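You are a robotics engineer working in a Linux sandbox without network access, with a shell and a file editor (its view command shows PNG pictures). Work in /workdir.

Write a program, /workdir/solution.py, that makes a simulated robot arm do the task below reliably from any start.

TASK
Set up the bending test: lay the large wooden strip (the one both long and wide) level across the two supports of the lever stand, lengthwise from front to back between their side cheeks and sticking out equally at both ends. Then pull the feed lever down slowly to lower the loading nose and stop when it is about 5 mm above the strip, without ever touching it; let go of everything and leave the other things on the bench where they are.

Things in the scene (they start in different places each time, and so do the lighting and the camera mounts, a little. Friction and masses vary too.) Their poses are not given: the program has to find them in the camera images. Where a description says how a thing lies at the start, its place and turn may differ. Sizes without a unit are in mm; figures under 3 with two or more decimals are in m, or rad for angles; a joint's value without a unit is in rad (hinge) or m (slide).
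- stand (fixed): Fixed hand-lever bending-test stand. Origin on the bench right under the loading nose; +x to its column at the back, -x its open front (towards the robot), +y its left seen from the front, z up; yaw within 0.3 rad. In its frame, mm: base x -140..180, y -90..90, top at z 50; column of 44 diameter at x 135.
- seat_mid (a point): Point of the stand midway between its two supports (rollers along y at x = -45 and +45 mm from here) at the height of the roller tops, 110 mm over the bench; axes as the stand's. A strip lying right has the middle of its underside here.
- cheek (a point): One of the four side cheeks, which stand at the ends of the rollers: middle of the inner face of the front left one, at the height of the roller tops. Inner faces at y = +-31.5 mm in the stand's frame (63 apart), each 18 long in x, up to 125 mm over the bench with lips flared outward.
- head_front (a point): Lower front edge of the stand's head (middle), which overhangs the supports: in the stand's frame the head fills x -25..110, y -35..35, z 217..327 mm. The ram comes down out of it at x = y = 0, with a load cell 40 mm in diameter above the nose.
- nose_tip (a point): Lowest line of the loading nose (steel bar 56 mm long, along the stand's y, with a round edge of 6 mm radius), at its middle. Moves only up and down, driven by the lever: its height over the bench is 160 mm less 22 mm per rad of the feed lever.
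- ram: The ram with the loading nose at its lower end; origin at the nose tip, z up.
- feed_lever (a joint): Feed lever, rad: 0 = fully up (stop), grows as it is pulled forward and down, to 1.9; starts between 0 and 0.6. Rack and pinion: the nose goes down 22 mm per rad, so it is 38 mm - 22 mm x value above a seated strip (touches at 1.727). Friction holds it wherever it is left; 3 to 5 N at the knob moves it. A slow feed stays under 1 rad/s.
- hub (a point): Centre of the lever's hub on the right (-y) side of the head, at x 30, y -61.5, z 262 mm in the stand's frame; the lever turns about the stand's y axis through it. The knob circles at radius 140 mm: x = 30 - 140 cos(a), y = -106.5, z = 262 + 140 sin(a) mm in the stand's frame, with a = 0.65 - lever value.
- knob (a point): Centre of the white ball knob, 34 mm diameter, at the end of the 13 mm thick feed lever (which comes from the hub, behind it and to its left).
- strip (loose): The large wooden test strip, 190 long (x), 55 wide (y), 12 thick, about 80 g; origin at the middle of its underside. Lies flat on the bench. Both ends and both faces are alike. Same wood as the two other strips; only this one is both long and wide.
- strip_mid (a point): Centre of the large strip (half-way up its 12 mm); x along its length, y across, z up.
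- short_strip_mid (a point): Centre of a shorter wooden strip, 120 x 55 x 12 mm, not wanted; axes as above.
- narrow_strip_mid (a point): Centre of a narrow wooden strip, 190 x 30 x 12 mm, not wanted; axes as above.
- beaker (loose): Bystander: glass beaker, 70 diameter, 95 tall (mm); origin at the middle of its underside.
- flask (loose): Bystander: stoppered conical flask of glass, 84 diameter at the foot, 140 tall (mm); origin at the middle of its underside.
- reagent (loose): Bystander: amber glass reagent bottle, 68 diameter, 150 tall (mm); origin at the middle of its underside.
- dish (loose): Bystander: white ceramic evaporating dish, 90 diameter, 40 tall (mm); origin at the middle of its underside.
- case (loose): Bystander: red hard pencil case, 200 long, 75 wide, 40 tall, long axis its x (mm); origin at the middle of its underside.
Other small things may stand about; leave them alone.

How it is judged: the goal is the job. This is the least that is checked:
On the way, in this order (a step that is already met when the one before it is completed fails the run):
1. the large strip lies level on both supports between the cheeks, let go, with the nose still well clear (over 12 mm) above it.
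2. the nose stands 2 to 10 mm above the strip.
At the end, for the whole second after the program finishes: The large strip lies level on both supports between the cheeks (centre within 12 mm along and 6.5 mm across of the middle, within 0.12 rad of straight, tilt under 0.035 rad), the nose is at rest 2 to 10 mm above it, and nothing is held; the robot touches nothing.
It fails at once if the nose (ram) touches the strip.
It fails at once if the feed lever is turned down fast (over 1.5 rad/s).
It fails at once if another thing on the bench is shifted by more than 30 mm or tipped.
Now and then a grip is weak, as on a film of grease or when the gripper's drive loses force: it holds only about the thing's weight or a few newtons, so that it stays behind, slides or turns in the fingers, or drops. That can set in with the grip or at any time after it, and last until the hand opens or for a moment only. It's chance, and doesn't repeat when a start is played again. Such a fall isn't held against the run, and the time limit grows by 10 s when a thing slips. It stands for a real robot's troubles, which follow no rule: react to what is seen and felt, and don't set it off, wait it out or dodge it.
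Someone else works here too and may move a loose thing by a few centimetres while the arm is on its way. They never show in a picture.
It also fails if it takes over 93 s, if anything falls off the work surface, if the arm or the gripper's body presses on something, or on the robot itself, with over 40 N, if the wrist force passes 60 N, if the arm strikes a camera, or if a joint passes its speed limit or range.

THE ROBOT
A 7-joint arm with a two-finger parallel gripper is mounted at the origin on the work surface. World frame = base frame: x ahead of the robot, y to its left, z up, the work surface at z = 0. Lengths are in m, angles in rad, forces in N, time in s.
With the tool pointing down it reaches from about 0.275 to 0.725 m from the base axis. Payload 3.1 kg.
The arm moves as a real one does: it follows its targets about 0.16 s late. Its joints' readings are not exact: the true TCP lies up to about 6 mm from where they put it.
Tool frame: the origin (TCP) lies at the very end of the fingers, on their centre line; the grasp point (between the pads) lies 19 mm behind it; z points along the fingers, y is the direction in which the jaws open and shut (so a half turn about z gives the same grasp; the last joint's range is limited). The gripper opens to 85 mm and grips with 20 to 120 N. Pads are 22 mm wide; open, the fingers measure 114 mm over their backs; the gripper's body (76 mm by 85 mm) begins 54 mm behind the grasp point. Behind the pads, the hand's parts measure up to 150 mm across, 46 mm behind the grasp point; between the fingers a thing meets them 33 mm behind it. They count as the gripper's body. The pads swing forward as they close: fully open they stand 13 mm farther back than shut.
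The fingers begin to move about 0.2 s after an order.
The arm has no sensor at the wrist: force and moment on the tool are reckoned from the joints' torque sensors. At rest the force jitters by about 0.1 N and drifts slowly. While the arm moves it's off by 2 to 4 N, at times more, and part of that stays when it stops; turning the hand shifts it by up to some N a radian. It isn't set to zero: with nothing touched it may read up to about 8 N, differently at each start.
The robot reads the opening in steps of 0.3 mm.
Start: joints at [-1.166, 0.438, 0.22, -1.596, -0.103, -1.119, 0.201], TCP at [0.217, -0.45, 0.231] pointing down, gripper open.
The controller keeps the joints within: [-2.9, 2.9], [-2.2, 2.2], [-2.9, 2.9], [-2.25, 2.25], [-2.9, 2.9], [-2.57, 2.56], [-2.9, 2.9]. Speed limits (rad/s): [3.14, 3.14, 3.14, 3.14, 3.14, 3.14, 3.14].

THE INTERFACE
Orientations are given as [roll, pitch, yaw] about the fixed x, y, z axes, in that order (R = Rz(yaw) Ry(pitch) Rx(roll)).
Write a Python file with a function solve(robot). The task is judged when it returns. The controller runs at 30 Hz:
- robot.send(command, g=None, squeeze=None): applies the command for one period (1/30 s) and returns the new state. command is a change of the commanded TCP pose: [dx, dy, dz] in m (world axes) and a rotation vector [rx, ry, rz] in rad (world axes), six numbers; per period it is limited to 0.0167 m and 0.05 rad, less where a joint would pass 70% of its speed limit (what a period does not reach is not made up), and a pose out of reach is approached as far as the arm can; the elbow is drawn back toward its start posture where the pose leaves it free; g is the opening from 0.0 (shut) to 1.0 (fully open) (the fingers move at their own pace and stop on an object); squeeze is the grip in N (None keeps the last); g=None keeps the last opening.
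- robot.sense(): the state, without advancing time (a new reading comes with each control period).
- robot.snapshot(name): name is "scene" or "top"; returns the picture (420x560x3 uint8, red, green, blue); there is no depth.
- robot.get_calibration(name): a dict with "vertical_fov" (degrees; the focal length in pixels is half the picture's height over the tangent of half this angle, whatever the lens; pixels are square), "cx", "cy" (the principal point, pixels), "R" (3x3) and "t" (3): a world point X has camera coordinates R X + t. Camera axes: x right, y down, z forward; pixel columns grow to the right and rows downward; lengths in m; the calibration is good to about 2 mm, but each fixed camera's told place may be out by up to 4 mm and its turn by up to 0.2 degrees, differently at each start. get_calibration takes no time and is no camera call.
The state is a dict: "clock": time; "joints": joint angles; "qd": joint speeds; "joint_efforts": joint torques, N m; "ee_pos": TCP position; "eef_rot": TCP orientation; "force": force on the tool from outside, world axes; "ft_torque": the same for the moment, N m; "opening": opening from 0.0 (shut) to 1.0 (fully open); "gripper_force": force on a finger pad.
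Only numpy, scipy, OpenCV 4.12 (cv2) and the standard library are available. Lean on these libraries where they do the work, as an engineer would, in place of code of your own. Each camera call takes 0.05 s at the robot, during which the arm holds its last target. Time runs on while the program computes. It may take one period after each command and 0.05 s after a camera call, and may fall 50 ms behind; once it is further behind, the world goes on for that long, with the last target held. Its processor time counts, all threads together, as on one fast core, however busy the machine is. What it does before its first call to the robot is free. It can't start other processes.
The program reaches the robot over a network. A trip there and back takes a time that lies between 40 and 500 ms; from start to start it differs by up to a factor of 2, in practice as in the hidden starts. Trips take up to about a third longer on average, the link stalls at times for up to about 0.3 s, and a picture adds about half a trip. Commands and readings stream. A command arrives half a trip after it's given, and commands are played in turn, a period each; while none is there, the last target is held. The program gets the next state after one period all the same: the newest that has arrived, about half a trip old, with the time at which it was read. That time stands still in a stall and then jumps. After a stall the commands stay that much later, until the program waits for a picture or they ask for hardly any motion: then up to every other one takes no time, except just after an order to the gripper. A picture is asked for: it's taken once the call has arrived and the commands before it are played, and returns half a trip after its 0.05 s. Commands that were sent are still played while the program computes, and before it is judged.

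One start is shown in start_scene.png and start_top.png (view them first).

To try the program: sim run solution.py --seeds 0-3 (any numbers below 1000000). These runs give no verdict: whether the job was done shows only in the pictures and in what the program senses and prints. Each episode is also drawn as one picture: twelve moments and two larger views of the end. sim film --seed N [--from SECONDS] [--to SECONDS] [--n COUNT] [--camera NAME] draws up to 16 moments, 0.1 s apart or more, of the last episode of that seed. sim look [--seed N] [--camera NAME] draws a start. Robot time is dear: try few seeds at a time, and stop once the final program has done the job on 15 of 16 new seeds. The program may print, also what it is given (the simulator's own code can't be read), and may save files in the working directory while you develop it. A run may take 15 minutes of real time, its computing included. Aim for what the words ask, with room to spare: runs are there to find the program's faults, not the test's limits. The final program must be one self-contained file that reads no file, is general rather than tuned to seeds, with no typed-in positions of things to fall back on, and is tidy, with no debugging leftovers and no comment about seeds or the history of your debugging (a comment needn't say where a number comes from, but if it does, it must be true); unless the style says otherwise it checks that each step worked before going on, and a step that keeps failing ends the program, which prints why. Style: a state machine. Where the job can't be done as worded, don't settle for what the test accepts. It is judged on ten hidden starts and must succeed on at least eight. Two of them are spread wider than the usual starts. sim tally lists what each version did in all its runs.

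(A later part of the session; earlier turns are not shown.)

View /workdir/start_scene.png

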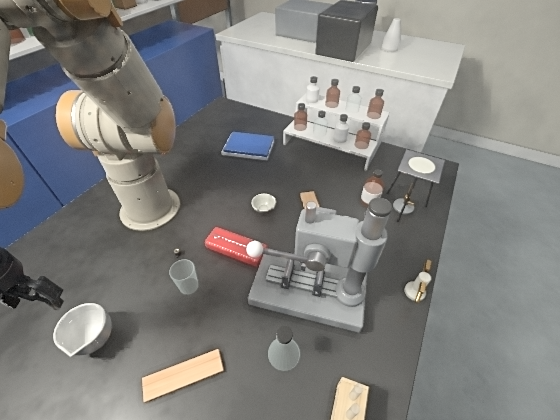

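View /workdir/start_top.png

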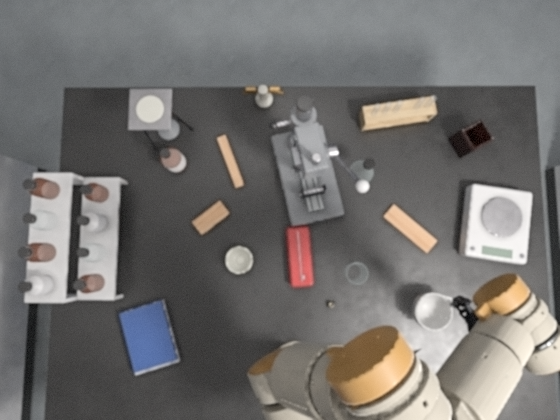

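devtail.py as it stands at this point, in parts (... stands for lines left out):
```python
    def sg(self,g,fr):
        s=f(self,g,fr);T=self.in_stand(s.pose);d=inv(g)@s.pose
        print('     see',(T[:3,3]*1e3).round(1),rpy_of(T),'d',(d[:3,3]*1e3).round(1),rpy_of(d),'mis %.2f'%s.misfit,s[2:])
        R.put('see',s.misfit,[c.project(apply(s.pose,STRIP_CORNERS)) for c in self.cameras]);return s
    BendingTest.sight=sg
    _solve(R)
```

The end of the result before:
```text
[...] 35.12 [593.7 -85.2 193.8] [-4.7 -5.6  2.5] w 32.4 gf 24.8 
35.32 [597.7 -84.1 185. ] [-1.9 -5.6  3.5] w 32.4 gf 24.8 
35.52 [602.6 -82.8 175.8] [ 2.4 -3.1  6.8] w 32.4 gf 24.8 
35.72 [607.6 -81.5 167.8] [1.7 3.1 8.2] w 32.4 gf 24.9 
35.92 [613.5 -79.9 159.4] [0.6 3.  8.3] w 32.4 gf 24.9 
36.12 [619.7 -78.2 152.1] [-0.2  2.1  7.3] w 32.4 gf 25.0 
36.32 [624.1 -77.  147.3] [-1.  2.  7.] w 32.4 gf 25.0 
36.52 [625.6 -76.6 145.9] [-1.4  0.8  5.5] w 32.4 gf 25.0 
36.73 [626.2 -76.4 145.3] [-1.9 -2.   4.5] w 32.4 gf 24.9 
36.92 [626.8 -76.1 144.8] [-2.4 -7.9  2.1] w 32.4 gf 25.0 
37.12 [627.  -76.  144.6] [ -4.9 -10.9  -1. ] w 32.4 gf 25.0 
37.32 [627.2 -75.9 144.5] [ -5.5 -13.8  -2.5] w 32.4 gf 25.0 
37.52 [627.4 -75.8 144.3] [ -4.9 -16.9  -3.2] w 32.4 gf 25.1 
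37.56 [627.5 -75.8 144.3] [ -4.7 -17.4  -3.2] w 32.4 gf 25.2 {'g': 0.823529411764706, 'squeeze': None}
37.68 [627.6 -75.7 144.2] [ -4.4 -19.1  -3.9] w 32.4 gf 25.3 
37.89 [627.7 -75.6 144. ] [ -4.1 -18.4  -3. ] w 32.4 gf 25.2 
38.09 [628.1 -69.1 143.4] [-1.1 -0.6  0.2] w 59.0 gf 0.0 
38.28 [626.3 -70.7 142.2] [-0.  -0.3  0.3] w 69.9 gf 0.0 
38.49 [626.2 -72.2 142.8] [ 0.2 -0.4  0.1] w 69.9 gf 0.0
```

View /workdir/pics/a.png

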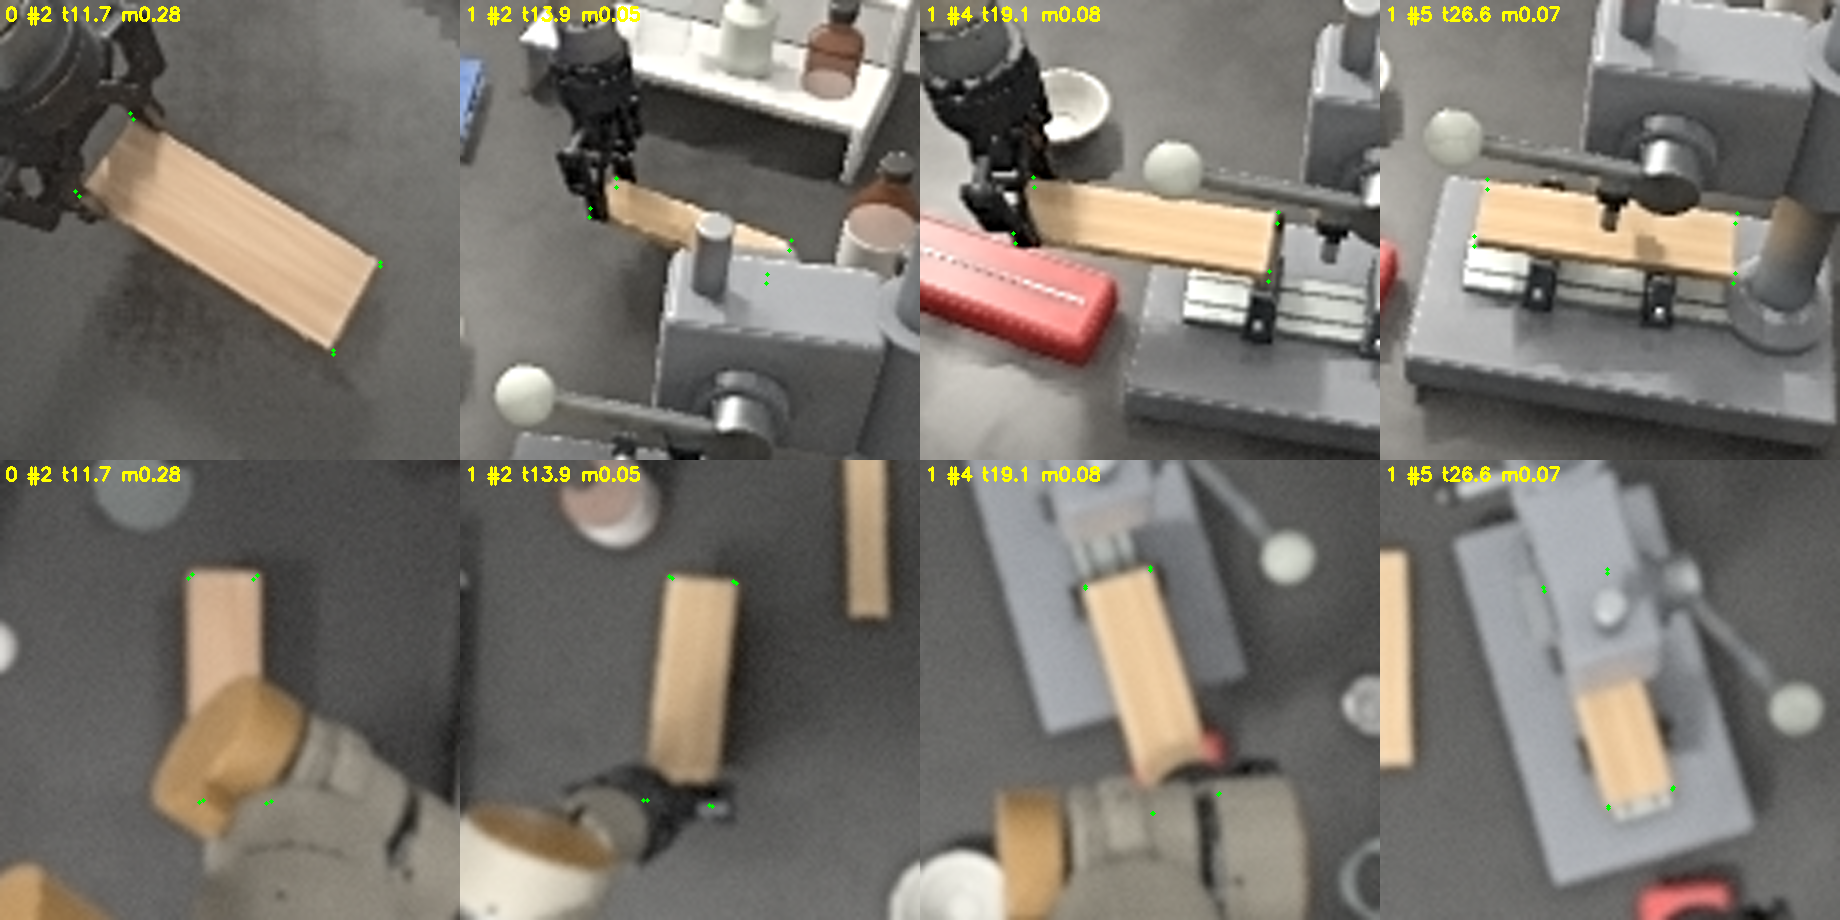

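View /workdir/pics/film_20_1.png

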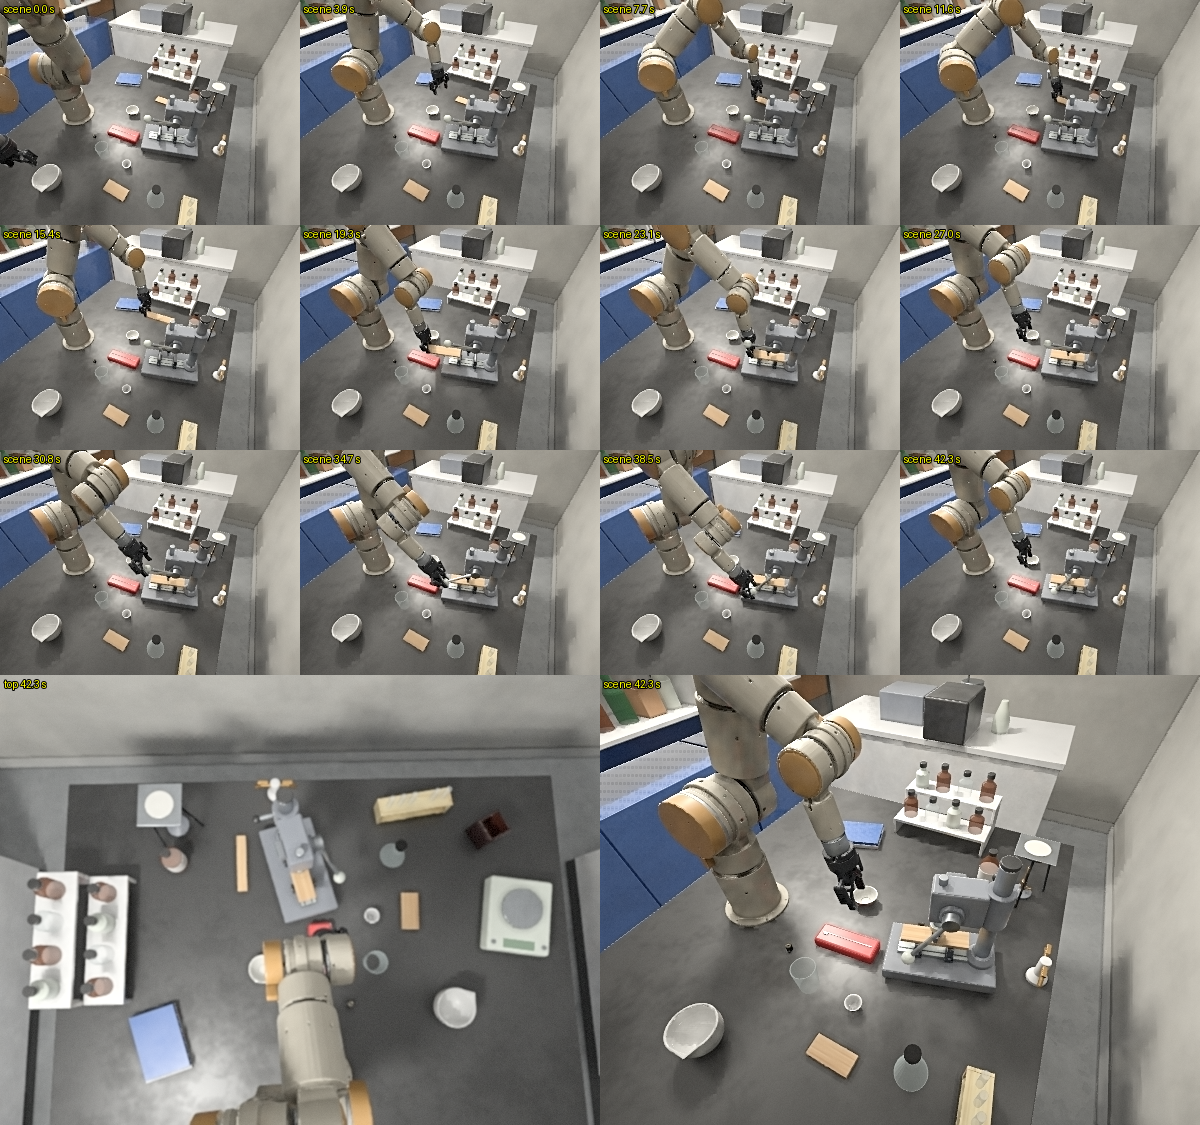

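```bash
cd /workdir; cat > ed.py <<'E'
s=open('solution.py').read()
def rep(a,b):
    global s
    assert s.count(a)==1,(s.count(a),a)
    s=s.replace(a,b)
def span(a,b,new):
    global s
    i=s.index(a);j=s.index(b,i);s=s[:i]+new+s[j:]
def save(): open('solution.py','w').write(s)
E
python - <<'E'
from ed import *
rep("""    [(-75, -130, 290), (75, 150, 440)],                                      # wrist
]) * MM
""","""]) * MM
WRIST_CENTRE = np.array([0, 74, 360]) * MM  # from the TCP, before the last joint's turn
WRIST_BOXES = np.array([[(-62, -130, -62), (62, 75, 62)], [(-65, -65, 0), (65, 65, 330)]]) * MM  # with forearm
""")
span("def chroma(","class Camera",'''def yellowness(image):
    """Green less blue: high on wood, near zero on anything grey or red, lit or shaded."""
    return image[..., 1] - image[..., 2]


''')
rep("the scene's colours without","the scene's yellowness without")
rep("np.zeros_like(chroma(self.image))","np.full(self.image.shape[:2], np.median(yellowness(self.image)))")
rep("WOOD = np.array([44.0, 40.0])  # typical chroma","WOOD = 40  # typical yellowness")
rep("(chroma(camera.image), camera.backdrop)","(yellowness(camera.image), camera.backdrop)")
rep("np.zeros((2, len(self.pixels), 1))","np.zeros((2, len(self.pixels)))")
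rep(".prod(1, keepdims=True)",".prod(1)")
rep("basis = shade * self","basis = shade[:, None] * self")
rep("[0].ravel() for","[0] for")
rep("errors / (1 + (errors / 12) ** 2) ** 0.25 / 20","errors / (1 + (errors / 8) ** 2) ** 0.25 / 12")
rep("norm(WOOD)","WOOD")
span("    red, yellow =","    outlines, _","""    yellow, red = yellowness(top.image), top.image[..., 0] - top.image[..., 1]
    mask = cv2.GaussianBlur(yellow - top.backdrop, None, 0.8) > 0.42 * WOOD
    mask &= red > 0.2 * yellow
""")
rep("chroma(bare","yellowness(bare")
rep("GOOD_FIT = 0.3 ","GOOD_FIT = 0.2 ")
rep("STRIP_SQUEEZE, LIGHT_SQUEEZE = 80, 20","STRIP_SQUEEZE, LIGHT_SQUEEZE = 60, 20")
rep("""    def holds(self, width):""",'''    def screens(self):
        """Frames and boxes of the parts of the arm that may block a camera's view."""
        bend, turn = self.state["joints"][5:]
        wrist = self.hand @ pose(rpy=(0, 0, turn)) @ pose(WRIST_CENTRE, (0, bend, 0))
        return [(self.hand, HAND_BOXES), (wrist, WRIST_BOXES)]

    def holds(self, width):''')
rep("), (self.arm.hand, HAND_BOXES)]","), *self.arm.screens()]")
span("    def sight_anywhere","    def gripping",'''    def sight_anywhere(self):
        """Look for the strip at any height and slope, as after a fall."""
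        sightings = []
        for outline in wood_patches(self.top):
            for height in (20 * MM, 60 * MM, 100 * MM):
                guess, length, width = level_rectangle(self.top, outline, height)
                on_arm = any(hidden([guess[:3, 3]], self.top.position, *s)[0] for s in self.arm.screens())
                if 70 * MM < length < LENGTH + 30 * MM and width < WIDTH + 20 * MM and not on_arm:
                    rough = self.sight(guess @ pose(((LENGTH - length) / 2, 0, 0)), FREE)
                    sightings.append(self.sight(rough.pose, FREE))
        return best_of(s for s in sightings if s.views == 2)

    def sight_in_hand(self):
        """Measure how the strip sits in the hand; true if it still sits well enough to be seated."""
        self.capture()
        hand = shifted(self.arm.hand, -self.aim)
        sighting = self.sight(hand @ inv(GRIP), HELD)
        self.strip, self.in_hand = sighting.pose, inv(self.arm.hand) @ sighting.pose
        error = inv(hand) @ self.strip @ GRIP
        return (self.gripping() and sighting.misfit < GOOD_FIT
                and np.abs(error[:3, 3]).max() < 14 * MM and norm(rpy_of(error)) < 0.13)

    def sight_droop(self):
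        """The angle by which the strip has turned down between the fingers."""
        self.capture()
        level = shifted(self.arm.hand, -self.aim) @ pose(rpy=(0, STRIP_LEAN, 0))
        sightings = [self.sight(level @ pose(rpy=(0, droop, 0)) @ pose(-GRIP[:3, 3]), HELD)
                     for droop in np.arange(-0.3, 1.6, 0.3)]
        along = (inv(level) @ min(sightings, key=lambda s: s.misfit).pose)[:3, 0]
        return np.arctan2(-along[2], along[0])

    def still_in_place(self):
        """Whether the strip sits in the hand as last measured."""
        self.capture()
        expected = self.arm.hand @ self.in_hand
        sighting = self.sight(expected, HELD / 5)
        return sighting.misfit < GOOD_FIT and strip_distance(expected, sighting.pose) < 6 * MM

''')
rep("""    def route(self, goal):""",'''    def grip_pose(self):
        """Hand pose on the strip's near end; on a sloping strip the hand leans only so far."""
        grip = self.strip @ GRIP
        roll, pitch, yaw = rpy_of(grip)
        return pose(grip[:3, 3] + self.aim, (roll if abs(roll) > 0.1 else 0, np.clip(pitch, -0.4, 0.1), yaw))

    def way_up(self, rise):
        """Waypoints that raise the hand, first drawing it out from under the stand's head."""
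        here = self.arm.target
        if not self.over_stand(here):
            return [shifted(here, rise * UP)]
        back = (FRONT_X - self.in_stand(here)[0, 3]) * self.stand[:3, 0]
        ease = np.clip(self.entry_height() - 4 * MM + self.aim[2] - here[2, 3], 0, 15 * MM) * UP
        return [shifted(here, ease), shifted(here, ease + back), shifted(here, rise * UP + back)]

    def route(self, goal):''')
span("    def approach(self)","    def carry(",'''    def approach(self):
        """Bring the open hand over the strip's near end and see that the strip is still there."""
        hover = shifted(self.grip_pose(), 22 * MM * UP)
        nearby = norm(difference(self.arm.target, hover)[:2]) < 60 * MM
        if not self.arm.move(*([hover] if nearby else self.route(hover))):
            return self.retry(self.search, "the hand did not get to the strip")
        self.capture()
        sighting = best_of([self.sight(self.strip, LYING)]) or self.sight_on_bench()
        if not sighting:
            return self.retry(self.search, "the strip is no longer there")
        moved, self.strip = strip_distance(self.strip, sighting.pose), sighting.pose
        if moved > 6 * MM:
            return self.retry(self.approach, "the strip has moved")
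        return self.grasp

    def grasp(self):
        """Feel with the open fingers for what the strip lies on, then close them just above that."""
        arm, grip = self.arm, self.grip_pose()
        drop = GRIP_HEIGHT + OPEN_SETBACK
        if not (arm.move(shifted(grip, (20 * MM - drop) * UP), speed=0.06, force_limit=6)
                and arm.move(shifted(grip, (7 * MM - drop) * UP), speed=0.012, force_limit=4)):
            return self.retry(self.search, "the fingers met something beside the strip")
        on_bench = abs(self.strip[2, 3]) < MM
        contact = arm.touch_down(17 * MM if on_bench else 10 * MM, drop)
        if contact is None:
            arm.move(grip, speed=0.05)
        elif on_bench:
            self.aim[2] = contact + OPEN_SETBACK
        arm.set_fingers(0, STRIP_SQUEEZE)
        if not self.gripping():
            return self.retry(self.search, "the fingers missed the strip")
        return self.lift

    def lift(self):
        """Raise the strip a little and see that it came along."""
        if self.arm.move(*self.way_up(60 * MM), speed=0.12, force_limit=30, proceed=self.gripping):
            if self.sight_in_hand():
                return self.carry
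        return self.retry(self.put_down, "the strip did not come up properly")

''')
rep("""

# ---------------------------------------------------------------------------- cameras""","""# Fully open, the pads stand 13 mm back from the TCP; the lean lowers their rear corners.
OPEN_SETBACK = (13 * np.cos(STRIP_LEAN) - 11 * np.sin(STRIP_LEAN)) * MM


# ---------------------------------------------------------------------------- cameras""")
rep("""2.5 * MM:
                return self.insert""","""2.5 * MM:
                # The jaws centre the strip, which shows the arm's error everywhere but along it.
                error = difference(self.strip @ GRIP, self.arm.hand)[:3]
                self.aim = error - self.stand[:3, 0] * (error @ self.stand[:3, 0])
                return self.insert""")
span("    def insert(","    def seat(",'''    def insert(self):
        """Slide the strip in under the nose, slowly where its end passes the rear support."""
        def slide(x, speed):
            return self.arm.move(self.hand_for(x, self.entry_height()), speed=speed, force_limit=6,
                                 proceed=self.gripping)

        if slide(-75 * MM, 0.08) and self.still_in_place() and slide(0, 0.04) and self.still_in_place():
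            return self.seat
        return self.retry(self.withdraw, "the strip did not slide in")

''')
span("    def withdraw(","    # ---- states: feeding",'''    def withdraw(self):
        """Draw the strip back out of the stand to line it up afresh."""
        if self.arm.move(*self.way_up(30 * MM), speed=0.08, force_limit=30, proceed=self.gripping):
            return self.align
        return self.search

    def put_down(self):
        """Lay a badly held strip back where it came from: far end first, then swing the near end down."""
        if not self.gripping():
            return self.search
        reach = LENGTH - GRIP_INSET
        arc = [shifted(self.clear_spot @ pose((reach * (1 - np.cos(a)), 0, reach * np.sin(a))) @ GRIP,
                       self.aim + 8 * MM * UP)
               for a in np.linspace(np.clip(self.sight_droop() + 0.1, 0.1, 1.5), 0, 8)]
        if norm(difference(self.arm.target, arc[-1])[:2]) > 60 * MM:
            height = max(TRAVEL_HEIGHT, arc[0][2, 3] + 110 * MM)
            self.arm.move(*self.way_up(height - self.arm.target[2, 3]), proceed=self.gripping)
            self.arm.move(*self.route(shifted(arc[0], (height - arc[0][2, 3]) * UP)),
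                          shifted(arc[0], 25 * MM * UP), proceed=self.gripping)
        self.arm.step(self.arm.target, squeeze=LIGHT_SQUEEZE)
        self.arm.move(*arc, speed=0.1, proceed=self.gripping)
        return self.search

    def search(self):
        """Open the hand and find the strip again, moving aside if the arm hides it."""
        arm = self.arm
        arm.set_fingers(arm.STROKE)
        arm.move(shifted(arm.target, np.clip(TRAVEL_HEIGHT - arm.target[2, 3], 0, 50 * MM) * UP), force_limit=30)
        side = -np.copysign(SIDE_Y + 100 * MM, self.in_stand(arm.target)[1, 3])
        for lookout in (None, side, -side):
            if lookout:
                arm.move(*self.route(shifted(self.front_pose(), lookout * self.stand[:3, 1])))
            self.capture()
            sighting = self.sight_on_bench() or self.sight_anywhere()
            if sighting:
                self.strip = sighting.pose
                return self.approach
        raise Failure("the strip is nowhere to be seen")

''')
rep("        self.aim = np.zeros(3) ","        self.unloaded = None          # force reading before the knob is gripped\n        self.aim = np.zeros(3) ")
save()
E
sed -i "s/for c in self.cameras\]);return s/for c in self.cameras],g,fr,self.arm.state,s.pose);return s/" devtail.py
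sh dev.sh 2-7; cat last.log
```

```text
seed 2: stopped at 93.01 s: out of time (93.01 s, 5.23 s of it while the program computed)
  peaks (forces smoothed over 0.04 s; joint_speed as a share of its limit): {'wrist_N': 41.81, 'joint_speed': 0.31}; upsets: ['strip was moved 19 mm at 4.6 s']
  printed:
    KEY 293627
     >survey 0.4
         see [-149.2  343.4    0. ] [ 0.     0.    -0.006] d [-0.5  1.4  0. ] [ 0.     0.    -0.003] mis 0.08 (2,)
     >approach 1.2 w 85.0 aim [0. 0. 0.] lev 0.355 q4 -1.60
         see [-129.1  338.4    0. ] [ 0.     0.    -0.009] d [20.1 -4.8  0. ] [ 0.     0.    -0.003] mis 0.07 (2,)
    7.4 s: the strip has moved; next: approach
     >approach 7.4 w 85.0 aim [0. 0. 0.] lev 0.355 q4 -1.48
         see [-128.4  338.7    0. ] [ 0.    -0.    -0.013] d [0.7 0.2 0. ] [ 0.    -0.    -0.004] mis 0.06 (2,)
     >grasp 8.5 w 85.0 aim [0. 0. 0.] lev 0.355 q4 -1.44
     >lift 14.1 w 53.0 aim [0.  0.  1.1] lev 0.355 q4 -1.39
         see [-128.9  338.2   63.9] [-0.001  0.015 -0.04 ] d [-0.3 -0.1  4.6] [-0.     0.014 -0.027] mis 0.07 (2,)
     >carry 15.6 w 53.0 aim [0.  0.  1.1] lev 0.355 q4 -1.38
     >align 19.0 w 53.0 aim [0.  0.  1.1] lev 0.355 q4 -2.06
         see [-137.6    1.2  169. ] [-0.001  0.008 -0.031] d [0.5 2.  0.5] [-0.     0.006 -0.031] mis 0.05 (2,)
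         see [-137.1   -0.3  129.6] [-0.001 -0.018 -0.004] d [0.8 2.  2.2] [-0.    -0.013 -0.036] mis 0.07 (2,)
         see [-137.2    0.2  126.8] [ 0.    -0.005  0.001] d [0.6 2.  1.1] [-0.    -0.017 -0.035] mis 0.07 (2,)
     >insert 22.1 w 53.0 aim [-1.1 -4.6  1.4] lev 0.355 q4 -2.09
         see [-75.1   0.6 128.4] [ 0.    -0.001  0.   ] d [-0.   0.4  0.4] [-0.    -0.001  0.   ] mis 0.08 (1,)
         see [  0.    2.1 128.2] [-0.     0.007 -0.002] d [0.1 2.  0.2] [ 0.     0.007 -0.003] mis 0.09 (1,)
     >seat 26.9 w 53.0 aim [-1.1 -4.6  1.4] lev 0.355 q4 -1.70
     >release 29.6 w 53.0 aim [-1.1 -4.6  1.4] lev 0.355 q4 -1.72
         see [  0.5   1.9 114.6] [ 0.102 -0.004 -0.003] d [0.5 1.9 4.6] [ 0.102 -0.004 -0.003] mis 0.07 (2,)
    32.6 s: the strip does not lie right; next: approach
     >approach 32.6 w 85.0 aim [-1.1 -4.6  1.4] lev 0.355 q4 -1.98
         see [ -0.6   2.1 114.6] [ 0.102 -0.003 -0.008] d [-1.   0.1 -0. ] [ 0.     0.    -0.005] mis 0.07 (1,)
     >grasp 34.5 w 85.0 aim [-1.1 -4.6  1.4] lev 0.355 q4 -1.74
     >lift 41.4 w 51.7 aim [-1.1 -4.6  1.4] lev 0.355 q4 -1.76
         see [-135.6    2.7  164.9] [ 0.103 -0.022 -0.029] d [ 1.5  0.1 -9.7] [ 0.    -0.021 -0.017] mis 0.06 (2,)
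     >carry 44.2 w 51.4 aim [-1.1 -4.6  1.4] lev 0.355 q4 -2.07
     >align 45.1 w 51.4 aim [-1.1 -4.6  1.4] lev 0.355 q4 -2.04
         see [-135.3    4.9  161.7] [ 0.    -0.011 -0.016] d [ 1.6  0.  -7.5] [-0.    -0.011 -0.016] mis 0.06 (2,)
         see [-137.    -1.   131.4] [ 0.    -0.01   0.003] d [ 1.1  0.1 -4.1] [-0.    -0.021 -0.011] mis 0.10 (2,)
         see [-137.2   -0.1  127.2] [ 0.    -0.017 -0.001] d [ 0.9  0.  -4.9] [-0.    -0.038 -0.012] mis 0.11 (2,)
     >insert 48.1 w 51.4 aim [-1.4 -5.5  9.3] lev 0.355 q4 -2.07
         see [-75.2   0.6 128.3] [-0.    -0.001  0.001] d [-0.   0.4  0.3] [-0.    -0.001  0.   ] mis 0.09 (1,)
         see [ -0.    2.5 128.2] [-0.     0.014 -0.005] d [0.1 2.4 0.3] [ 0.     0.014 -0.006] mis 0.09 (1,)
     >seat 52.7 w 51.4 aim [-1.4 -5.5  9.3] lev 0.355 q4 -1.67
     >release 55.1 w 51.7 aim [-1.4 -5.5  9.3] lev 0.355 q4 -1.69
         see [  0.9   1.2 114.4] [0.103 0.    0.007] d [0.9 1.2 4.4] [0.103 0.    0.007] mis 0.07 (2,)
    58.0 s: the strip does not lie right; next: approach
     >approach 58.0 w 85.0 aim [-1.4 -5.5  9.3] lev 0.355 q4 -1.99
         see [ -0.3   1.3 114.4] [0.103 0.001 0.   ] d [-1.2  0.2 -0. ] [ 0.    -0.    -0.007] mis 0.07 (1,)
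     >grasp 59.8 w 85.0 aim [-1.4 -5.5  9.3] lev 0.355 q4 -1.73
    66.5 s: the fingers missed the strip; next: search
     >search 66.5 w 0.0 aim [-1.4 -5.5  9.3] lev 0.355 q4 -1.75
         see [-173.3  121.9    0. ] [0.    0.    0.402] d [0. 0. 0.] [ 0.  0. -0.] mis inf (0,)
         see [-377.8 -166.4  713.7] [-0.108  0.225 -0.08 ] d [259.5  70.3 693.7] [-0.108  0.225 -0.326] mis 15511488904.68 (2,)
         see [-365.3 -169.6  774.6] [-0.213  0.871 -0.801] d [-1.2 -8.8 61.6] [ 0.102  0.747 -0.504] mis 0.69 (2,)
         see [-371.  -169.1  707.7] [ 0.032  0.865 -0.329] d [251.   60.  647.7] [ 0.032  0.865 -0.575] mis 16618351895.74 (2,)
         see [-365.6 -169.7  774.4] [-0.309  0.884 -0.8  ] d [-47.4   2.7  47.2] [ 0.014  0.062 -0.295] mis 0.70 (2,)
         see [-388.4 -175.7  691.9] [ 0.032  0.153 -0.19 ] d [217.9  51.8 591.9] [ 0.032  0.153 -0.436] mis 16486690922.57 (2,)
         see [-387.1 -168.1  751.1] [-0.09   0.57  -0.637] d [-9.2  9.5 58.2] [-0.049  0.418 -0.426] mis 0.68 (2,)
         see [-655.5 -259.2    0. ] [-0.    -0.     0.888] d [ 6.4 -1.5  0. ] [-0.    -0.    -0.024] mis 0.26 (2,)
         see [-638.4 -252.2   50.4] [-0.46  -0.133  0.877] d [21.2 -8.6 30.4] [-0.46  -0.133 -0.035] mis 0.23 (2,)
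         see [-622.2 -244.5  142.4] [-0.338  0.246  0.918] d [ 28.3 -46.3  76.5] [0.154 0.319 0.212] mis 0.11 (1,)
         see [-623.6 -242.6  103.1] [-0.501 -0.234  0.866] d [ 22.  -10.2  43.1] [-0.501 -0.234 -0.046] mis 0.21 (2,)
         see [-614.3 -240.3  174. ] [-0.401  0.221  0.915] d [ 24.  -37.2  56.2] [0.152 0.371 0.274] mis 0.12 (1,)
         see [-609.2 -233.3  158. ] [-0.498 -0.268  0.863] d [ 22.5 -11.7  58. ] [-0.498 -0.268 -0.05 ] mis 0.18 (2,)
         see [-607.2 -236.7  203.5] [-0.448  0.23   0.915] d [ 10.8 -24.4  37.1] [0.114 0.406 0.302] mis 0.12 (1,)
         see [11.5 -1.8 20. ] [0.    0.    0.012] d [0. 0. 0.] [0. 0. 0.] mis inf (0,)
         see [11.5 -1.8 20. ] [0.    0.    0.012] d [0. 0. 0.] [0. 0. 0.] mis inf (0,)
         see [  1.6   1.5 116.5] [ 0.119 -0.011  0.052] d [-4.6  3.2 56.5] [ 0.119 -0.011  0.04 ] mis 0.08 (2,)
         see [  1.5   1.7 117.3] [ 0.158 -0.016  0.049] d [-0.1  0.2  0.8] [ 0.039 -0.006 -0.002] mis 0.08 (2,)
         see [  1.6   1.5 116.5] [ 0.118 -0.013  0.051] d [ 0.8  2.9 16.5] [ 0.118 -0.013  0.039] mis 0.08 (2,)
         see [  1.5   1.7 117.3] [ 0.158 -0.017  0.049] d [-0.1  0.3  0.7] [ 0.04  -0.004 -0.001] mis 0.08 (2,)
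     >approach 73.2 w 85.0 aim [-1.4 -5.5  9.3] lev 0.355 q4 -1.53
         see [ -1.9   1.7 117.3] [ 0.158 -0.015  0.04 ] d [-3.3  0.2 -0. ] [ 0.     0.    -0.009] mis 0.08 (1,)
     >grasp 75.5 w 85.0 aim [-1.4 -5.5  9.3] lev 0.355 q4 -1.77
    82.2 s: the fingers missed the strip; next: search
     >search 82.2 w 0.0 aim [-1.4 -5.5  9.3] lev 0.355 q4 -1.78
         see [-440.1 -251.   478.8] [-0.007  0.044 -0.39 ] d [178.7   7.8 458.8] [-0.007  0.044 -0.626] mis 13823775551.56 (2,)
         see [-420.8 -258.2  489.2] [-0.082  0.316 -0.305] d [20.1  0.6 11.3] [-0.079  0.272  0.086] mis 0.83 (2,)
         see [-510.3 -313.7  223.9] [-0.138 -0.683 -0.095] d [ 81.3 -43.  163.9] [-0.138 -0.683 -0.331] mis 0.79 (2,)
         see [-356.5 -197.9  743.8] [ 0.016  0.366 -0.424] d [438.3  85.4 328.6] [-0.129  1.053 -0.38 ] mis 1.43 (2,)
         see [-452.3 -238.3  503.7] [-0.113 -0.343 -0.109] d [140.8  10.5 403.7] [-0.113 -0.343 -0.346] mis 0.48 (1,)
         see [-423.  -259.7  500. ] [-0.13  -0.196 -0.318] d [ 28.3 -16.3 -16. ] [-0.088  0.162 -0.19 ] mis 1.83 (2,)
         see [-655.6 -258.7    0. ] [-0.    -0.     0.899] d [ 8.7 -1.3  0. ] [-0.    -0.    -0.025] mis 0.26 (2,)
         see [-639.5 -252.2   47.5] [-0.432 -0.126  0.888] d [22.7 -8.  27.5] [-0.432 -0.126 -0.036] mis 0.23 (2,)
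         see [-614.  -236.6  161.4] [-0.291 -0.07   0.894] d [ 42.3 -54.9  95.2] [0.142 0.048 0.029] mis 0.12 (2,)
         see [-622.5 -241.1  108.7] [-0.473 -0.252  0.874] d [ 26.1 -10.6  48.7] [-0.473 -0.252 -0.05 ] mis 0.21 (2,)
         see [-610.9 -238.2  189. ] [-0.378  0.238  0.928] d [ 29.4 -40.6  63.9] [0.155 0.405 0.288] mis 0.12 (1,)
         see [-610.7 -233.7  152.9] [-0.49  -0.273  0.872] d [ 23.3 -11.2  52.9] [-0.49  -0.273 -0.052] mis 0.19 (2,)
         see [-604.4 -234.9  215.8] [-0.423  0.246  0.929] d [ 20.  -33.   50.1] [0.135 0.424 0.314] mis 0.12 (1,)
         see [11.4 -1.7 20. ] [0.    0.    0.014] d [-0. -0.  0.] [ 0.  0. -0.] mis inf (0,)
         see [11.4 -1.7 20. ] [0.    0.    0.014] d [-0. -0.  0.] [ 0.  0. -0.] mis inf (0,)
         see [  1.6   1.6 116. ] [ 0.112 -0.004  0.052] d [-4.4  3.2 56. ] [ 0.112 -0.004  0.038] mis 0.08 (2,)
         see [  1.6   1.8 116.9] [ 0.155 -0.009  0.049] d [-0.1  0.2  0.9] [ 0.043 -0.006 -0.002] mis 0.08 (2,)
         see [  1.7   1.6 116.2] [ 0.114 -0.006  0.05 ] d [ 0.9  2.9 16.2] [ 0.114 -0.006  0.036] mis 0.08 (2,)
         see [  1.6   1.8 117. ] [ 0.156 -0.01   0.049] d [-0.1  0.3  0.7] [ 0.043 -0.004 -0.001] mis 0.08 (2,)
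     >approach 89.2 w 85.0 aim [-1.4 -5.5  9.3] lev 0.355 q4 -1.52
         see [ -2.8   1.7 116.9] [ 0.156 -0.009  0.042] d [-4.3  0.2 -0. ] [ 0.    -0.    -0.006] mis 0.08 (1,)
     >grasp 91.5 w 85.0 aim [-1.4 -5.5  9.3] lev 0.355 q4 -1.76
seed 3: ran (48.0 s, 0.57 s of it while the program computed)
  peaks (forces smoothed over 0.04 s; joint_speed as a share of its limit): {'wrist_N': 13.07, 'joint_speed': 0.34}; upsets: ['strip was moved 25 mm at 2.1 s']
  printed:
    KEY 576267
     >survey 0.3
         see [-131.9 -296.7    0. ] [-0.     0.     0.455] d [1.4 0.2 0. ] [-0.     0.     0.009] mis 0.07 (2,)
     >approach 1.0 w 85.0 aim [0. 0. 0.] lev 0.050 q4 -1.60
         see [-142.9 -274.     0. ] [-0.    -0.     0.458] d [ 0.1 25.2  0. ] [-0.    -0.     0.003] mis 0.04 (2,)
    5.9 s: the strip has moved; next: approach
     >approach 5.9 w 85.0 aim [0. 0. 0.] lev 0.050 q4 -1.49
         see [-142.9 -274.1    0. ] [-0.    -0.     0.456] d [-0.  -0.1  0. ] [-0.    -0.    -0.002] mis 0.05 (2,)
     >grasp 7.0 w 85.0 aim [0. 0. 0.] lev 0.050 q4 -1.57
     >lift 12.8 w 53.0 aim [0. 0. 1.] lev 0.050 q4 -1.54
         see [-143.3 -271.5   58.9] [ 0.002 -0.032  0.419] d [ 1.8  0.9 -1. ] [-0.    -0.034 -0.037] mis 0.07 (2,)
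     >carry 14.8 w 53.0 aim [0. 0. 1.] lev 0.050 q4 -1.54
     >align 17.8 w 53.0 aim [0. 0. 1.] lev 0.050 q4 -1.99
         see [-141.     1.1  170.9] [ 0.002  0.009 -0.013] d [-3.3  0.5  1.7] [-0.     0.007 -0.013] mis 0.05 (2,)
         see [-137.7   -1.1  130.4] [ 0.002  0.003 -0.005] d [-3.1  0.3  4.1] [ 0.     0.009 -0.016] mis 0.07 (2,)
         see [-137.6    0.4  126.8] [ 0.002 -0.005 -0.003] d [-2.8  0.2  3.1] [ 0.     0.003 -0.019] mis 0.07 (2,)
     >insert 20.9 w 53.0 aim [ 0.1 -1.6 -2.4] lev 0.050 q4 -2.03
         see [-76.8   1.5 126.7] [0.002 0.008 0.001] d [-0.9  1.1 -0.9] [0.    0.007 0.001] mis 0.08 (2,)
         see [ -0.9   0.9 127.8] [ 0.002  0.003 -0.001] d [-0.2  0.4  0.1] [-0.     0.002 -0.001] mis 0.05 (1,)
     >seat 25.8 w 53.0 aim [ 0.1 -1.6 -2.4] lev 0.050 q4 -1.62
     >release 27.5 w 53.0 aim [ 0.1 -1.6 -2.4] lev 0.050 q4 -1.63
         see [ -1.2   3.6 112.4] [0.069 0.03  0.013] d [-1.2  3.6  2.4] [0.069 0.03  0.013] mis 0.07 (2,)
     >grip_knob 30.3 w 85.0 aim [ 0.1 -1.6 -2.4] lev 0.050 q4 -1.93
     >feed 37.2 w 32.4 aim [ 0.1 -1.6 -2.4] lev 0.050 q4 -1.70
     >check_gap 43.1 w 32.4 aim [ 0.1 -1.6 -2.4] lev 0.050 q4 -1.85
    Done: the nose is 5.4 mm above the seated strip.
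seed 4: stopped at 93.01 s: out of time (93.01 s, 0.87 s of it while the program computed)
  peaks (forces smoothed over 0.04 s; joint_speed as a share of its limit): {'wrist_N': 12.55, 'joint_speed': 0.53}
  printed:
    KEY 550056
     >survey 0.3
         see [ -51.  -332.1    0. ] [-0.    0.    0.79] d [-0.9 -0.5  0. ] [-0.    0.    0.01] mis 0.08 (2,)
     >approach 1.0 w 85.0 aim [0. 0. 0.] lev 0.340 q4 -1.60
         see [ -50.3 -331.4    0. ] [-0.    -0.     0.789] d [ 0.9 -0.1  0. ] [-0.    -0.    -0.001] mis 0.06 (2,)
     >grasp 6.3 w 85.0 aim [0. 0. 0.] lev 0.340 q4 -1.61
     >lift 11.9 w 53.0 aim [0.  0.  0.9] lev 0.340 q4 -1.58
         see [ -51.5 -327.8   58.4] [ 0.002 -0.013  0.737] d [ 2.4  1.6 -1.5] [-0.    -0.014 -0.052] mis 0.07 (2,)
     >carry 14.0 w 53.0 aim [0.  0.  0.9] lev 0.340 q4 -1.57
     >align 17.7 w 53.0 aim [0.  0.  0.9] lev 0.340 q4 -1.97
         see [-141.3   -2.   168.2] [-0.     0.002 -0.031] d [-2.6 -1.9  0.5] [-0.    -0.002 -0.032] mis 0.06 (2,)
         see [-136.4   -1.   125.8] [ 0.002 -0.008 -0.013] d [-1.6 -2.6 -1.6] [-0.    -0.011 -0.044] mis 0.07 (2,)
         see [-137.9    1.1  127.3] [0.003 0.016 0.007] d [-1.5 -2.  -2. ] [ 0.     0.003 -0.038] mis 0.08 (2,)
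         see [-138.2    0.2  128.8] [ 0.002 -0.001  0.002] d [-1.7 -2.2 -1.1] [ 0.     0.    -0.036] mis 0.09 (2,)
     >insert 22.8 w 53.0 aim [-0.1 -0.5  2. ] lev 0.340 q4 -2.02
         see [-75.8   0.5 127.8] [ 0.002  0.001 -0.002] d [-0.   0.1  0.2] [-0.    -0.001 -0.003] mis 0.06 (1,)
         see [ -1.8   0.1 127.6] [ 0.002  0.006 -0.002] d [-1.  -0.4 -0. ] [ 0.     0.005 -0.003] mis 0.07 (1,)
     >seat 28.1 w 53.0 aim [-0.1 -0.5  2. ] lev 0.340 q4 -1.64
     >release 31.5 w 53.0 aim [-0.1 -0.5  2. ] lev 0.340 q4 -1.66
         see [ -3.2   1.7 105.8] [0.017 0.058 0.001] d [-3.2  1.7 -4.2] [0.017 0.058 0.001] mis 0.09 (2,)
    34.4 s: the strip does not lie right; next: approach
     >approach 34.4 w 85.0 aim [-0.1 -0.5  2. ] lev 0.340 q4 -1.93
         see [ -7.3   2.2 106.1] [0.017 0.058 0.003] d [-4.1  0.5 -0. ] [0.    0.    0.002] mis 0.08 (1,)
     >grasp 36.8 w 85.0 aim [-0.1 -0.5  2. ] lev 0.340 q4 -1.58
     >lift 45.0 w 52.6 aim [-0.1 -0.5  2. ] lev 0.340 q4 -1.62
         see [-132.3    1.5  169.8] [ 0.002  0.028 -0.018] d [ 5.5 -1.3  4.1] [-0.    -0.031 -0.018] mis 0.06 (2,)
     >carry 48.4 w 52.6 aim [-0.1 -0.5  2. ] lev 0.340 q4 -1.93
     >align 49.4 w 52.6 aim [-0.1 -0.5  2. ] lev 0.340 q4 -1.99
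         see [-132.4   -0.8  173.1] [ 0.003 -0.027 -0.014] d [ 5.2 -1.7  4.5] [-0.    -0.028 -0.014] mis 0.06 (2,)
         see [-137.6   -0.2  126.6] [ 0.002 -0.02  -0.005] d [ 6.  -1.9  3.6] [ 0.    -0.049 -0.019] mis 0.08 (2,)
         see [-137.5   -0.7  128.7] [ 0.003 -0.003 -0.004] d [ 5.9 -2.1  4.1] [ 0.    -0.053 -0.022] mis 0.08 (2,)
     >insert 53.3 w 52.6 aim [-0.  -0.2  2.3] lev 0.340 q4 -2.00
         see [-76.    0.8 127.9] [0.002 0.001 0.   ] d [-0.   0.3  0.1] [-0.    -0.    -0.001] mis 0.05 (1,)
         see [ -1.4   0.5 127.7] [ 0.002  0.005 -0.001] d [-0.7 -0.   0. ] [ 0.     0.004 -0.002] mis 0.07 (1,)
     >seat 58.8 w 52.6 aim [-0.  -0.2  2.3] lev 0.340 q4 -1.60
     >release 61.8 w 52.6 aim [-0.  -0.2  2.3] lev 0.340 q4 -1.62
         see [ -3.2   2.6 105.2] [0.015 0.067 0.01 ] d [-3.2  2.6 -4.8] [0.015 0.067 0.01 ] mis 0.09 (2,)
    64.5 s: the strip does not lie right; next: approach
     >approach 64.5 w 85.0 aim [-0.  -0.2  2.3] lev 0.340 q4 -1.93
         see [ -8.2   3.2 105.6] [0.015 0.067 0.009] d [-4.9  0.7 -0. ] [ 0.     0.    -0.002] mis 0.07 (1,)
     >grasp 66.6 w 85.0 aim [-0.  -0.2  2.3] lev 0.340 q4 -1.57
     >lift 73.6 w 52.3 aim [-0.  -0.2  2.3] lev 0.340 q4 -1.61
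         see [-131.9    2.   170.5] [ 0.001  0.028 -0.021] d [ 5.7 -1.1  5.5] [-0.    -0.04  -0.026] mis 0.06 (2,)
     >carry 77.2 w 52.3 aim [-0.  -0.2  2.3] lev 0.340 q4 -1.92
     >align 78.2 w 52.3 aim [-0.  -0.2  2.3] lev 0.340 q4 -1.99
         see [-131.8   -1.3  173.4] [ 0.003 -0.038 -0.018] d [ 5.8 -1.8  5. ] [-0.    -0.038 -0.018] mis 0.07 (2,)
         see [-136.8   -0.1  125.4] [ 0.002 -0.015 -0.006] d [ 7.1 -2.1  2.6] [ 0.    -0.054 -0.025] mis 0.10 (2,)
         see [-137.8   -0.5  129.9] [ 0.003 -0.007 -0.004] d [ 6.6 -2.2  4.3] [ 0.    -0.061 -0.027] mis 0.09 (2,)
         see [-137.9    1.2  126.6] [0.003 0.008 0.002] d [ 6.8 -1.7  3.1] [ 0.    -0.055 -0.026] mis 0.10 (2,)
    83.9 s: the strip does not line up; next: put_down
     >put_down 83.9 w 52.3 aim [-0.  -0.2  2.3] lev 0.340 q4 -1.99
         see [-137.9    0.5  126.5] [ 0.012 -0.021 -0.008] d [  4.2  -1.5 -22.8] [ 0.     0.221 -0.033] mis 0.08 (2,)
         see [-137.9    0.2  127. ] [ 0.002  0.006 -0.002] d [ 7.2 -1.8  3.1] [ 0.    -0.052 -0.027] mis 0.08 (2,)
         see [-137.7   -0.1  127.7] [-0.004  0.041  0.005] d [ 2.3 -2.  28.8] [ 0.    -0.317 -0.021] mis 0.09 (2,)
         see [-150.3   -0.8  130.1] [0.008 0.121 0.032] d [-21.4  -2.4  45.4] [ 0.    -0.537  0.007] mis 0.07 (2,)
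         see [-182.2   30.4   78.3] [0.201 0.593 0.254] d [-12.9  29.4   4.8] [ 0.    -0.345  0.199] mis 0.12 (1,)
         see [-202.2   39.1   69.7] [0.374 0.842 0.39 ] d [-15.1  38.4   2.3] [-0.    -0.37   0.255] mis 0.16 (1,)
         see [-224.6   41.3   66.7] [0.485 1.207 0.484] d [-16.   41.3  -1.6] [-0.    -0.311  0.163] mis 0.21 (1,)
     >search 90.2 w 52.3 aim [-0.  -0.2  2.3] lev 0.340 q4 -1.58
seed 5: ran (47.13 s, 0.68 s of it while the program computed)
  peaks (forces smoothed over 0.04 s; joint_speed as a share of its limit): {'wrist_N': 19.82, 'joint_speed': 0.35}
  printed:
    KEY 496754
     >survey 0.5
         see [ -73.8 -410.3   -0. ] [-0.   -0.   -0.46] d [ 0.1 -1.9 -0. ] [-0.    -0.     0.007] mis 0.09 (2,)
     >approach 1.2 w 85.0 aim [0. 0. 0.] lev 0.025 q4 -1.60
         see [ -73.7 -410.5    0. ] [ 0.    -0.    -0.455] d [ 0.1 -0.1  0. ] [ 0.    -0.     0.004] mis 0.09 (2,)
     >grasp 5.5 w 85.0 aim [0. 0. 0.] lev 0.025 q4 -1.77
     >lift 11.1 w 53.0 aim [0.  0.  0.8] lev 0.025 q4 -1.73
         see [ -71.9 -409.5   63.8] [-0.     0.016 -0.467] d [1.7 2.  3.7] [ 0.     0.015 -0.012] mis 0.08 (2,)
     >carry 13.2 w 53.0 aim [0.  0.  0.8] lev 0.025 q4 -1.73
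     >align 16.0 w 53.0 aim [0.  0.  0.8] lev 0.025 q4 -2.05
         see [-137.9    1.6  184.7] [-0.001 -0.072 -0.016] d [-0.6  1.6 15.2] [ 0.    -0.073 -0.016] mis 0.05 (1,)
         see [-134.1   -1.3  116.2] [-0.001  0.004  0.012] d [3.3 0.4 3.5] [ 0.    -0.069 -0.005] mis 0.10 (2,)
         see [-138.1   -0.3  124.9] [-0.     0.007 -0.004] d [3.  0.3 0.6] [ 0.    -0.064 -0.008] mis 0.09 (2,)
         see [-137.6    0.4  127.2] [-0.001  0.011 -0.006] d [ 3.   0.7 -0.2] [ 0.    -0.054 -0.013] mis 0.09 (2,)
     >insert 20.4 w 53.0 aim [-0.2 -1.7  5.3] lev 0.025 q4 -2.01
         see [-79.4   1.  128. ] [-0.     0.01  -0.004] d [-3.8  0.9  0.1] [ 0.     0.009 -0.004] mis 0.12 (2,)
         see [ -0.5   2.  128. ] [-0.001  0.027 -0.008] d [0.1 1.8 0.3] [ 0.     0.025 -0.01 ] mis 0.08 (1,)
     >seat 25.0 w 53.0 aim [-0.2 -1.7  5.3] lev 0.025 q4 -1.61
     >release 28.1 w 53.0 aim [-0.2 -1.7  5.3] lev 0.025 q4 -1.63
         see [ -2.4   1.1 113.2] [ 0.02  -0.005 -0.014] d [-2.4  1.1  3.2] [ 0.02  -0.005 -0.014] mis 0.09 (2,)
     >grip_knob 30.8 w 85.0 aim [-0.2 -1.7  5.3] lev 0.025 q4 -1.96
     >feed 35.9 w 32.4 aim [-0.2 -1.7  5.3] lev 0.025 q4 -1.87
     >check_gap 41.7 w 32.4 aim [-0.2 -1.7  5.3] lev 0.025 q4 -1.97
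    Done: the nose is 5.2 mm above the seated strip.
seed 6: ran (44.89 s, 0.47 s of it while the program computed)
  peaks (forces smoothed over 0.04 s; joint_speed as a share of its limit): {'wrist_N': 17.42, 'joint_speed': 0.35}
  printed:
    KEY 323975
     >survey 0.3
         see [-204.9  380.4    0. ] [-0.    0.    0.27] d [-0.5  1.4  0. ] [-0.     0.    -0.002] mis 0.08 (2,)
     >approach 0.9 w 85.0 aim [0. 0. 0.] lev 0.580 q4 -1.60
         see [-204.6  380.5    0. ] [-0.     0.     0.264] d [0.3 0.  0. ] [-0.    -0.    -0.006] mis 0.06 (2,)
     >grasp 7.5 w 85.0 aim [0. 0. 0.] lev 0.580 q4 -1.87
     >lift 13.4 w 53.0 aim [0.  0.  0.6] lev 0.580 q4 -1.78
         see [-203.5  380.3   61.3] [0.001 0.01  0.267] d [ 0.1 -1.2  0.8] [-0.     0.011  0.002] mis 0.06 (2,)
     >carry 15.5 w 53.0 aim [0.  0.  0.6] lev 0.580 q4 -1.78
     >align 18.2 w 53.0 aim [0.  0.  0.6] lev 0.580 q4 -2.02
         see [-134.7    2.8  167.3] [ 0.    -0.003 -0.004] d [ 2.5  2.6 -2.4] [-0.    -0.003 -0.004] mis 0.04 (2,)
         see [-136.4   -0.6  123.7] [ 0.    -0.019  0.002] d [ 2.9  2.  -2.2] [ 0.    -0.021 -0.002] mis 0.05 (2,)
     >insert 20.5 w 53.0 aim [-0.2 -2.1  4.5] lev 0.580 q4 -2.08
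         see [-77.3   1.1 123.3] [-0.    -0.002  0.   ] d [-2.   1.1  0.3] [-0.    -0.003 -0.   ] mis 0.06 (2,)
         see [  0.5  -0.1 123. ] [-0.     0.014 -0.006] d [ 0.5 -0.1 -0. ] [ 0.     0.014 -0.006] mis 0.05 (1,)
     >seat 25.0 w 53.0 aim [-0.2 -2.1  4.5] lev 0.580 q4 -1.68
     >release 28.3 w 53.0 aim [-0.2 -2.1  4.5] lev 0.580 q4 -1.70
         see [  0.4   1.8 109.5] [ 0.032  0.007 -0.008] d [ 0.4  1.8 -0.5] [ 0.032  0.007 -0.008] mis 0.05 (2,)
     >grip_knob 31.2 w 85.0 aim [-0.2 -2.1  4.5] lev 0.580 q4 -2.00
     >feed 36.1 w 32.4 aim [-0.2 -2.1  4.5] lev 0.580 q4 -1.99
     >check_gap 40.5 w 32.4 aim [-0.2 -2.1  4.5] lev 0.580 q4 -1.98
    Done: the nose is 5.2 mm above the seated strip.
seed 7: ran (55.86 s, 1.02 s of it while the program computed)
  peaks (forces smoothed over 0.04 s; joint_speed as a share of its limit): {'wrist_N': 17.66, 'joint_speed': 0.37}
  printed:
    KEY 519577
     >survey 0.2
         see [-220.4  319.9    0. ] [ 0.    -0.     0.725] d [0.3 1.3 0. ] [ 0.    -0.    -0.005] mis 0.08 (2,)
     >approach 0.9 w 85.0 aim [0. 0. 0.] lev 0.160 q4 -1.60
         see [-218.6  321.7    0. ] [ 0.    -0.     0.716] d [2.5 0.2 0. ] [ 0.    -0.    -0.009] mis 0.08 (2,)
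     >grasp 7.2 w 85.0 aim [0. 0. 0.] lev 0.160 q4 -1.87
    12.6 s: the fingers missed the strip; next: search
     >search 12.6 w 85.0 aim [0.  0.  0.6] lev 0.160 q4 -1.78
         see [-219.   320.7    2.7] [ 0.003 -0.006  0.715] d [-29.2   2.9 -17.3] [ 0.003 -0.006  0.002] mis 0.07 (2,)
         see [-219.   320.7    2.7] [ 0.004 -0.006  0.715] d [-0.  0. -0.] [ 0.001  0.    -0.   ] mis 0.07 (2,)
         see [-219.   320.7    2.7] [ 0.003 -0.005  0.716] d [-22.9   9.6 -57.3] [ 0.003 -0.005  0.002] mis 0.07 (2,)
         see [-219.   320.7    2.7] [ 0.004 -0.006  0.715] d [ 0.  0. -0.] [ 0.001 -0.    -0.   ] mis 0.07 (2,)
         see [-219.   320.7    2.7] [ 0.004 -0.005  0.716] d [-16.6  16.3 -97.3] [ 0.004 -0.005  0.002] mis 0.07 (2,)
         see [-219.   320.7    2.7] [ 0.004 -0.006  0.715] d [ 0.   0.  -0.1] [-0.    -0.    -0.001] mis 0.07 (2,)
     >approach 15.5 w 85.0 aim [0.  0.  0.6] lev 0.160 q4 -1.78
         see [-218.6  321.     2.7] [ 0.004 -0.006  0.717] d [ 0.5 -0.1  0. ] [0.    0.    0.002] mis 0.07 (2,)
     >grasp 16.6 w 85.0 aim [0.  0.  0.6] lev 0.160 q4 -1.79
     >lift 23.1 w 52.6 aim [0.  0.  0.6] lev 0.160 q4 -1.77
         see [-219.3  320.1   60.8] [-0.001  0.014  0.731] d [-1.1  0.1 -1.9] [0.    0.019 0.015] mis 0.07 (2,)
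     >carry 24.7 w 52.6 aim [0.  0.  0.6] lev 0.160 q4 -1.77
     >align 27.0 w 52.6 aim [0.  0.  0.6] lev 0.160 q4 -1.94
         see [-142.6   -0.3  177.4] [-0.    -0.04   0.019] d [-5.4  0.2  7.9] [ 0.    -0.041  0.02 ] mis 0.05 (1,)
         see [-135.3   -1.   120.8] [-0.001  0.089  0.012] d [-3.2 -0.1  1.6] [0.    0.045 0.032] mis 0.06 (2,)
         see [-136.     0.2  126.3] [ 0.     0.004 -0.014] d [-2.4  0.8 -0.1] [-0.     0.048  0.018] mis 0.07 (2,)
         see [-137.6   -0.3  127. ] [-0.001 -0.003 -0.002] d [-2.8  0.9 -0.9] [-0.     0.043  0.016] mis 0.07 (2,)
     >insert 31.5 w 52.6 aim [ 0.   0.3 -1.7] lev 0.160 q4 -2.05
         see [-77.8   0.7 126.1] [-0.002  0.     0.003] d [-2.4  1.1 -1.5] [ 0.    -0.001  0.002] mis 0.08 (2,)
         see [ -1.4  -0.4 127.7] [-0.001  0.001  0.001] d [-1.3 -0.   0.1] [-0.    -0.001 -0.   ] mis 0.08 (1,)
     >seat 36.0 w 52.6 aim [ 0.   0.3 -1.7] lev 0.160 q4 -1.69
     >release 37.8 w 52.6 aim [ 0.   0.3 -1.7] lev 0.160 q4 -1.71
         see [  2.6   2.5 112.1] [ 0.052  0.    -0.018] d [2.6 2.5 2.1] [ 0.052  0.    -0.018] mis 0.08 (2,)
     >grip_knob 40.5 w 85.0 aim [ 0.   0.3 -1.7] lev 0.160 q4 -1.95
     >feed 46.1 w 32.4 aim [ 0.   0.3 -1.7] lev 0.160 q4 -1.97
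     >check_gap 50.6 w 32.4 aim [ 0.   0.3 -1.7] lev 0.160 q4 -1.99
    Done: the nose is 5.2 mm above the seated strip.
seed 2 drawn, picture: /workdir/pics/film_26_2.png
seed 3 drawn, picture: /workdir/pics/film_26_3.png
seed 4 drawn, picture: /workdir/pics/film_26_4.png
seed 5 drawn, picture: /workdir/pics/film_26_5.png
seed 6 drawn, picture: /workdir/pics/film_26_6.png
seed 7 drawn, picture: /workdir/pics/film_26_7.png
6 run
```

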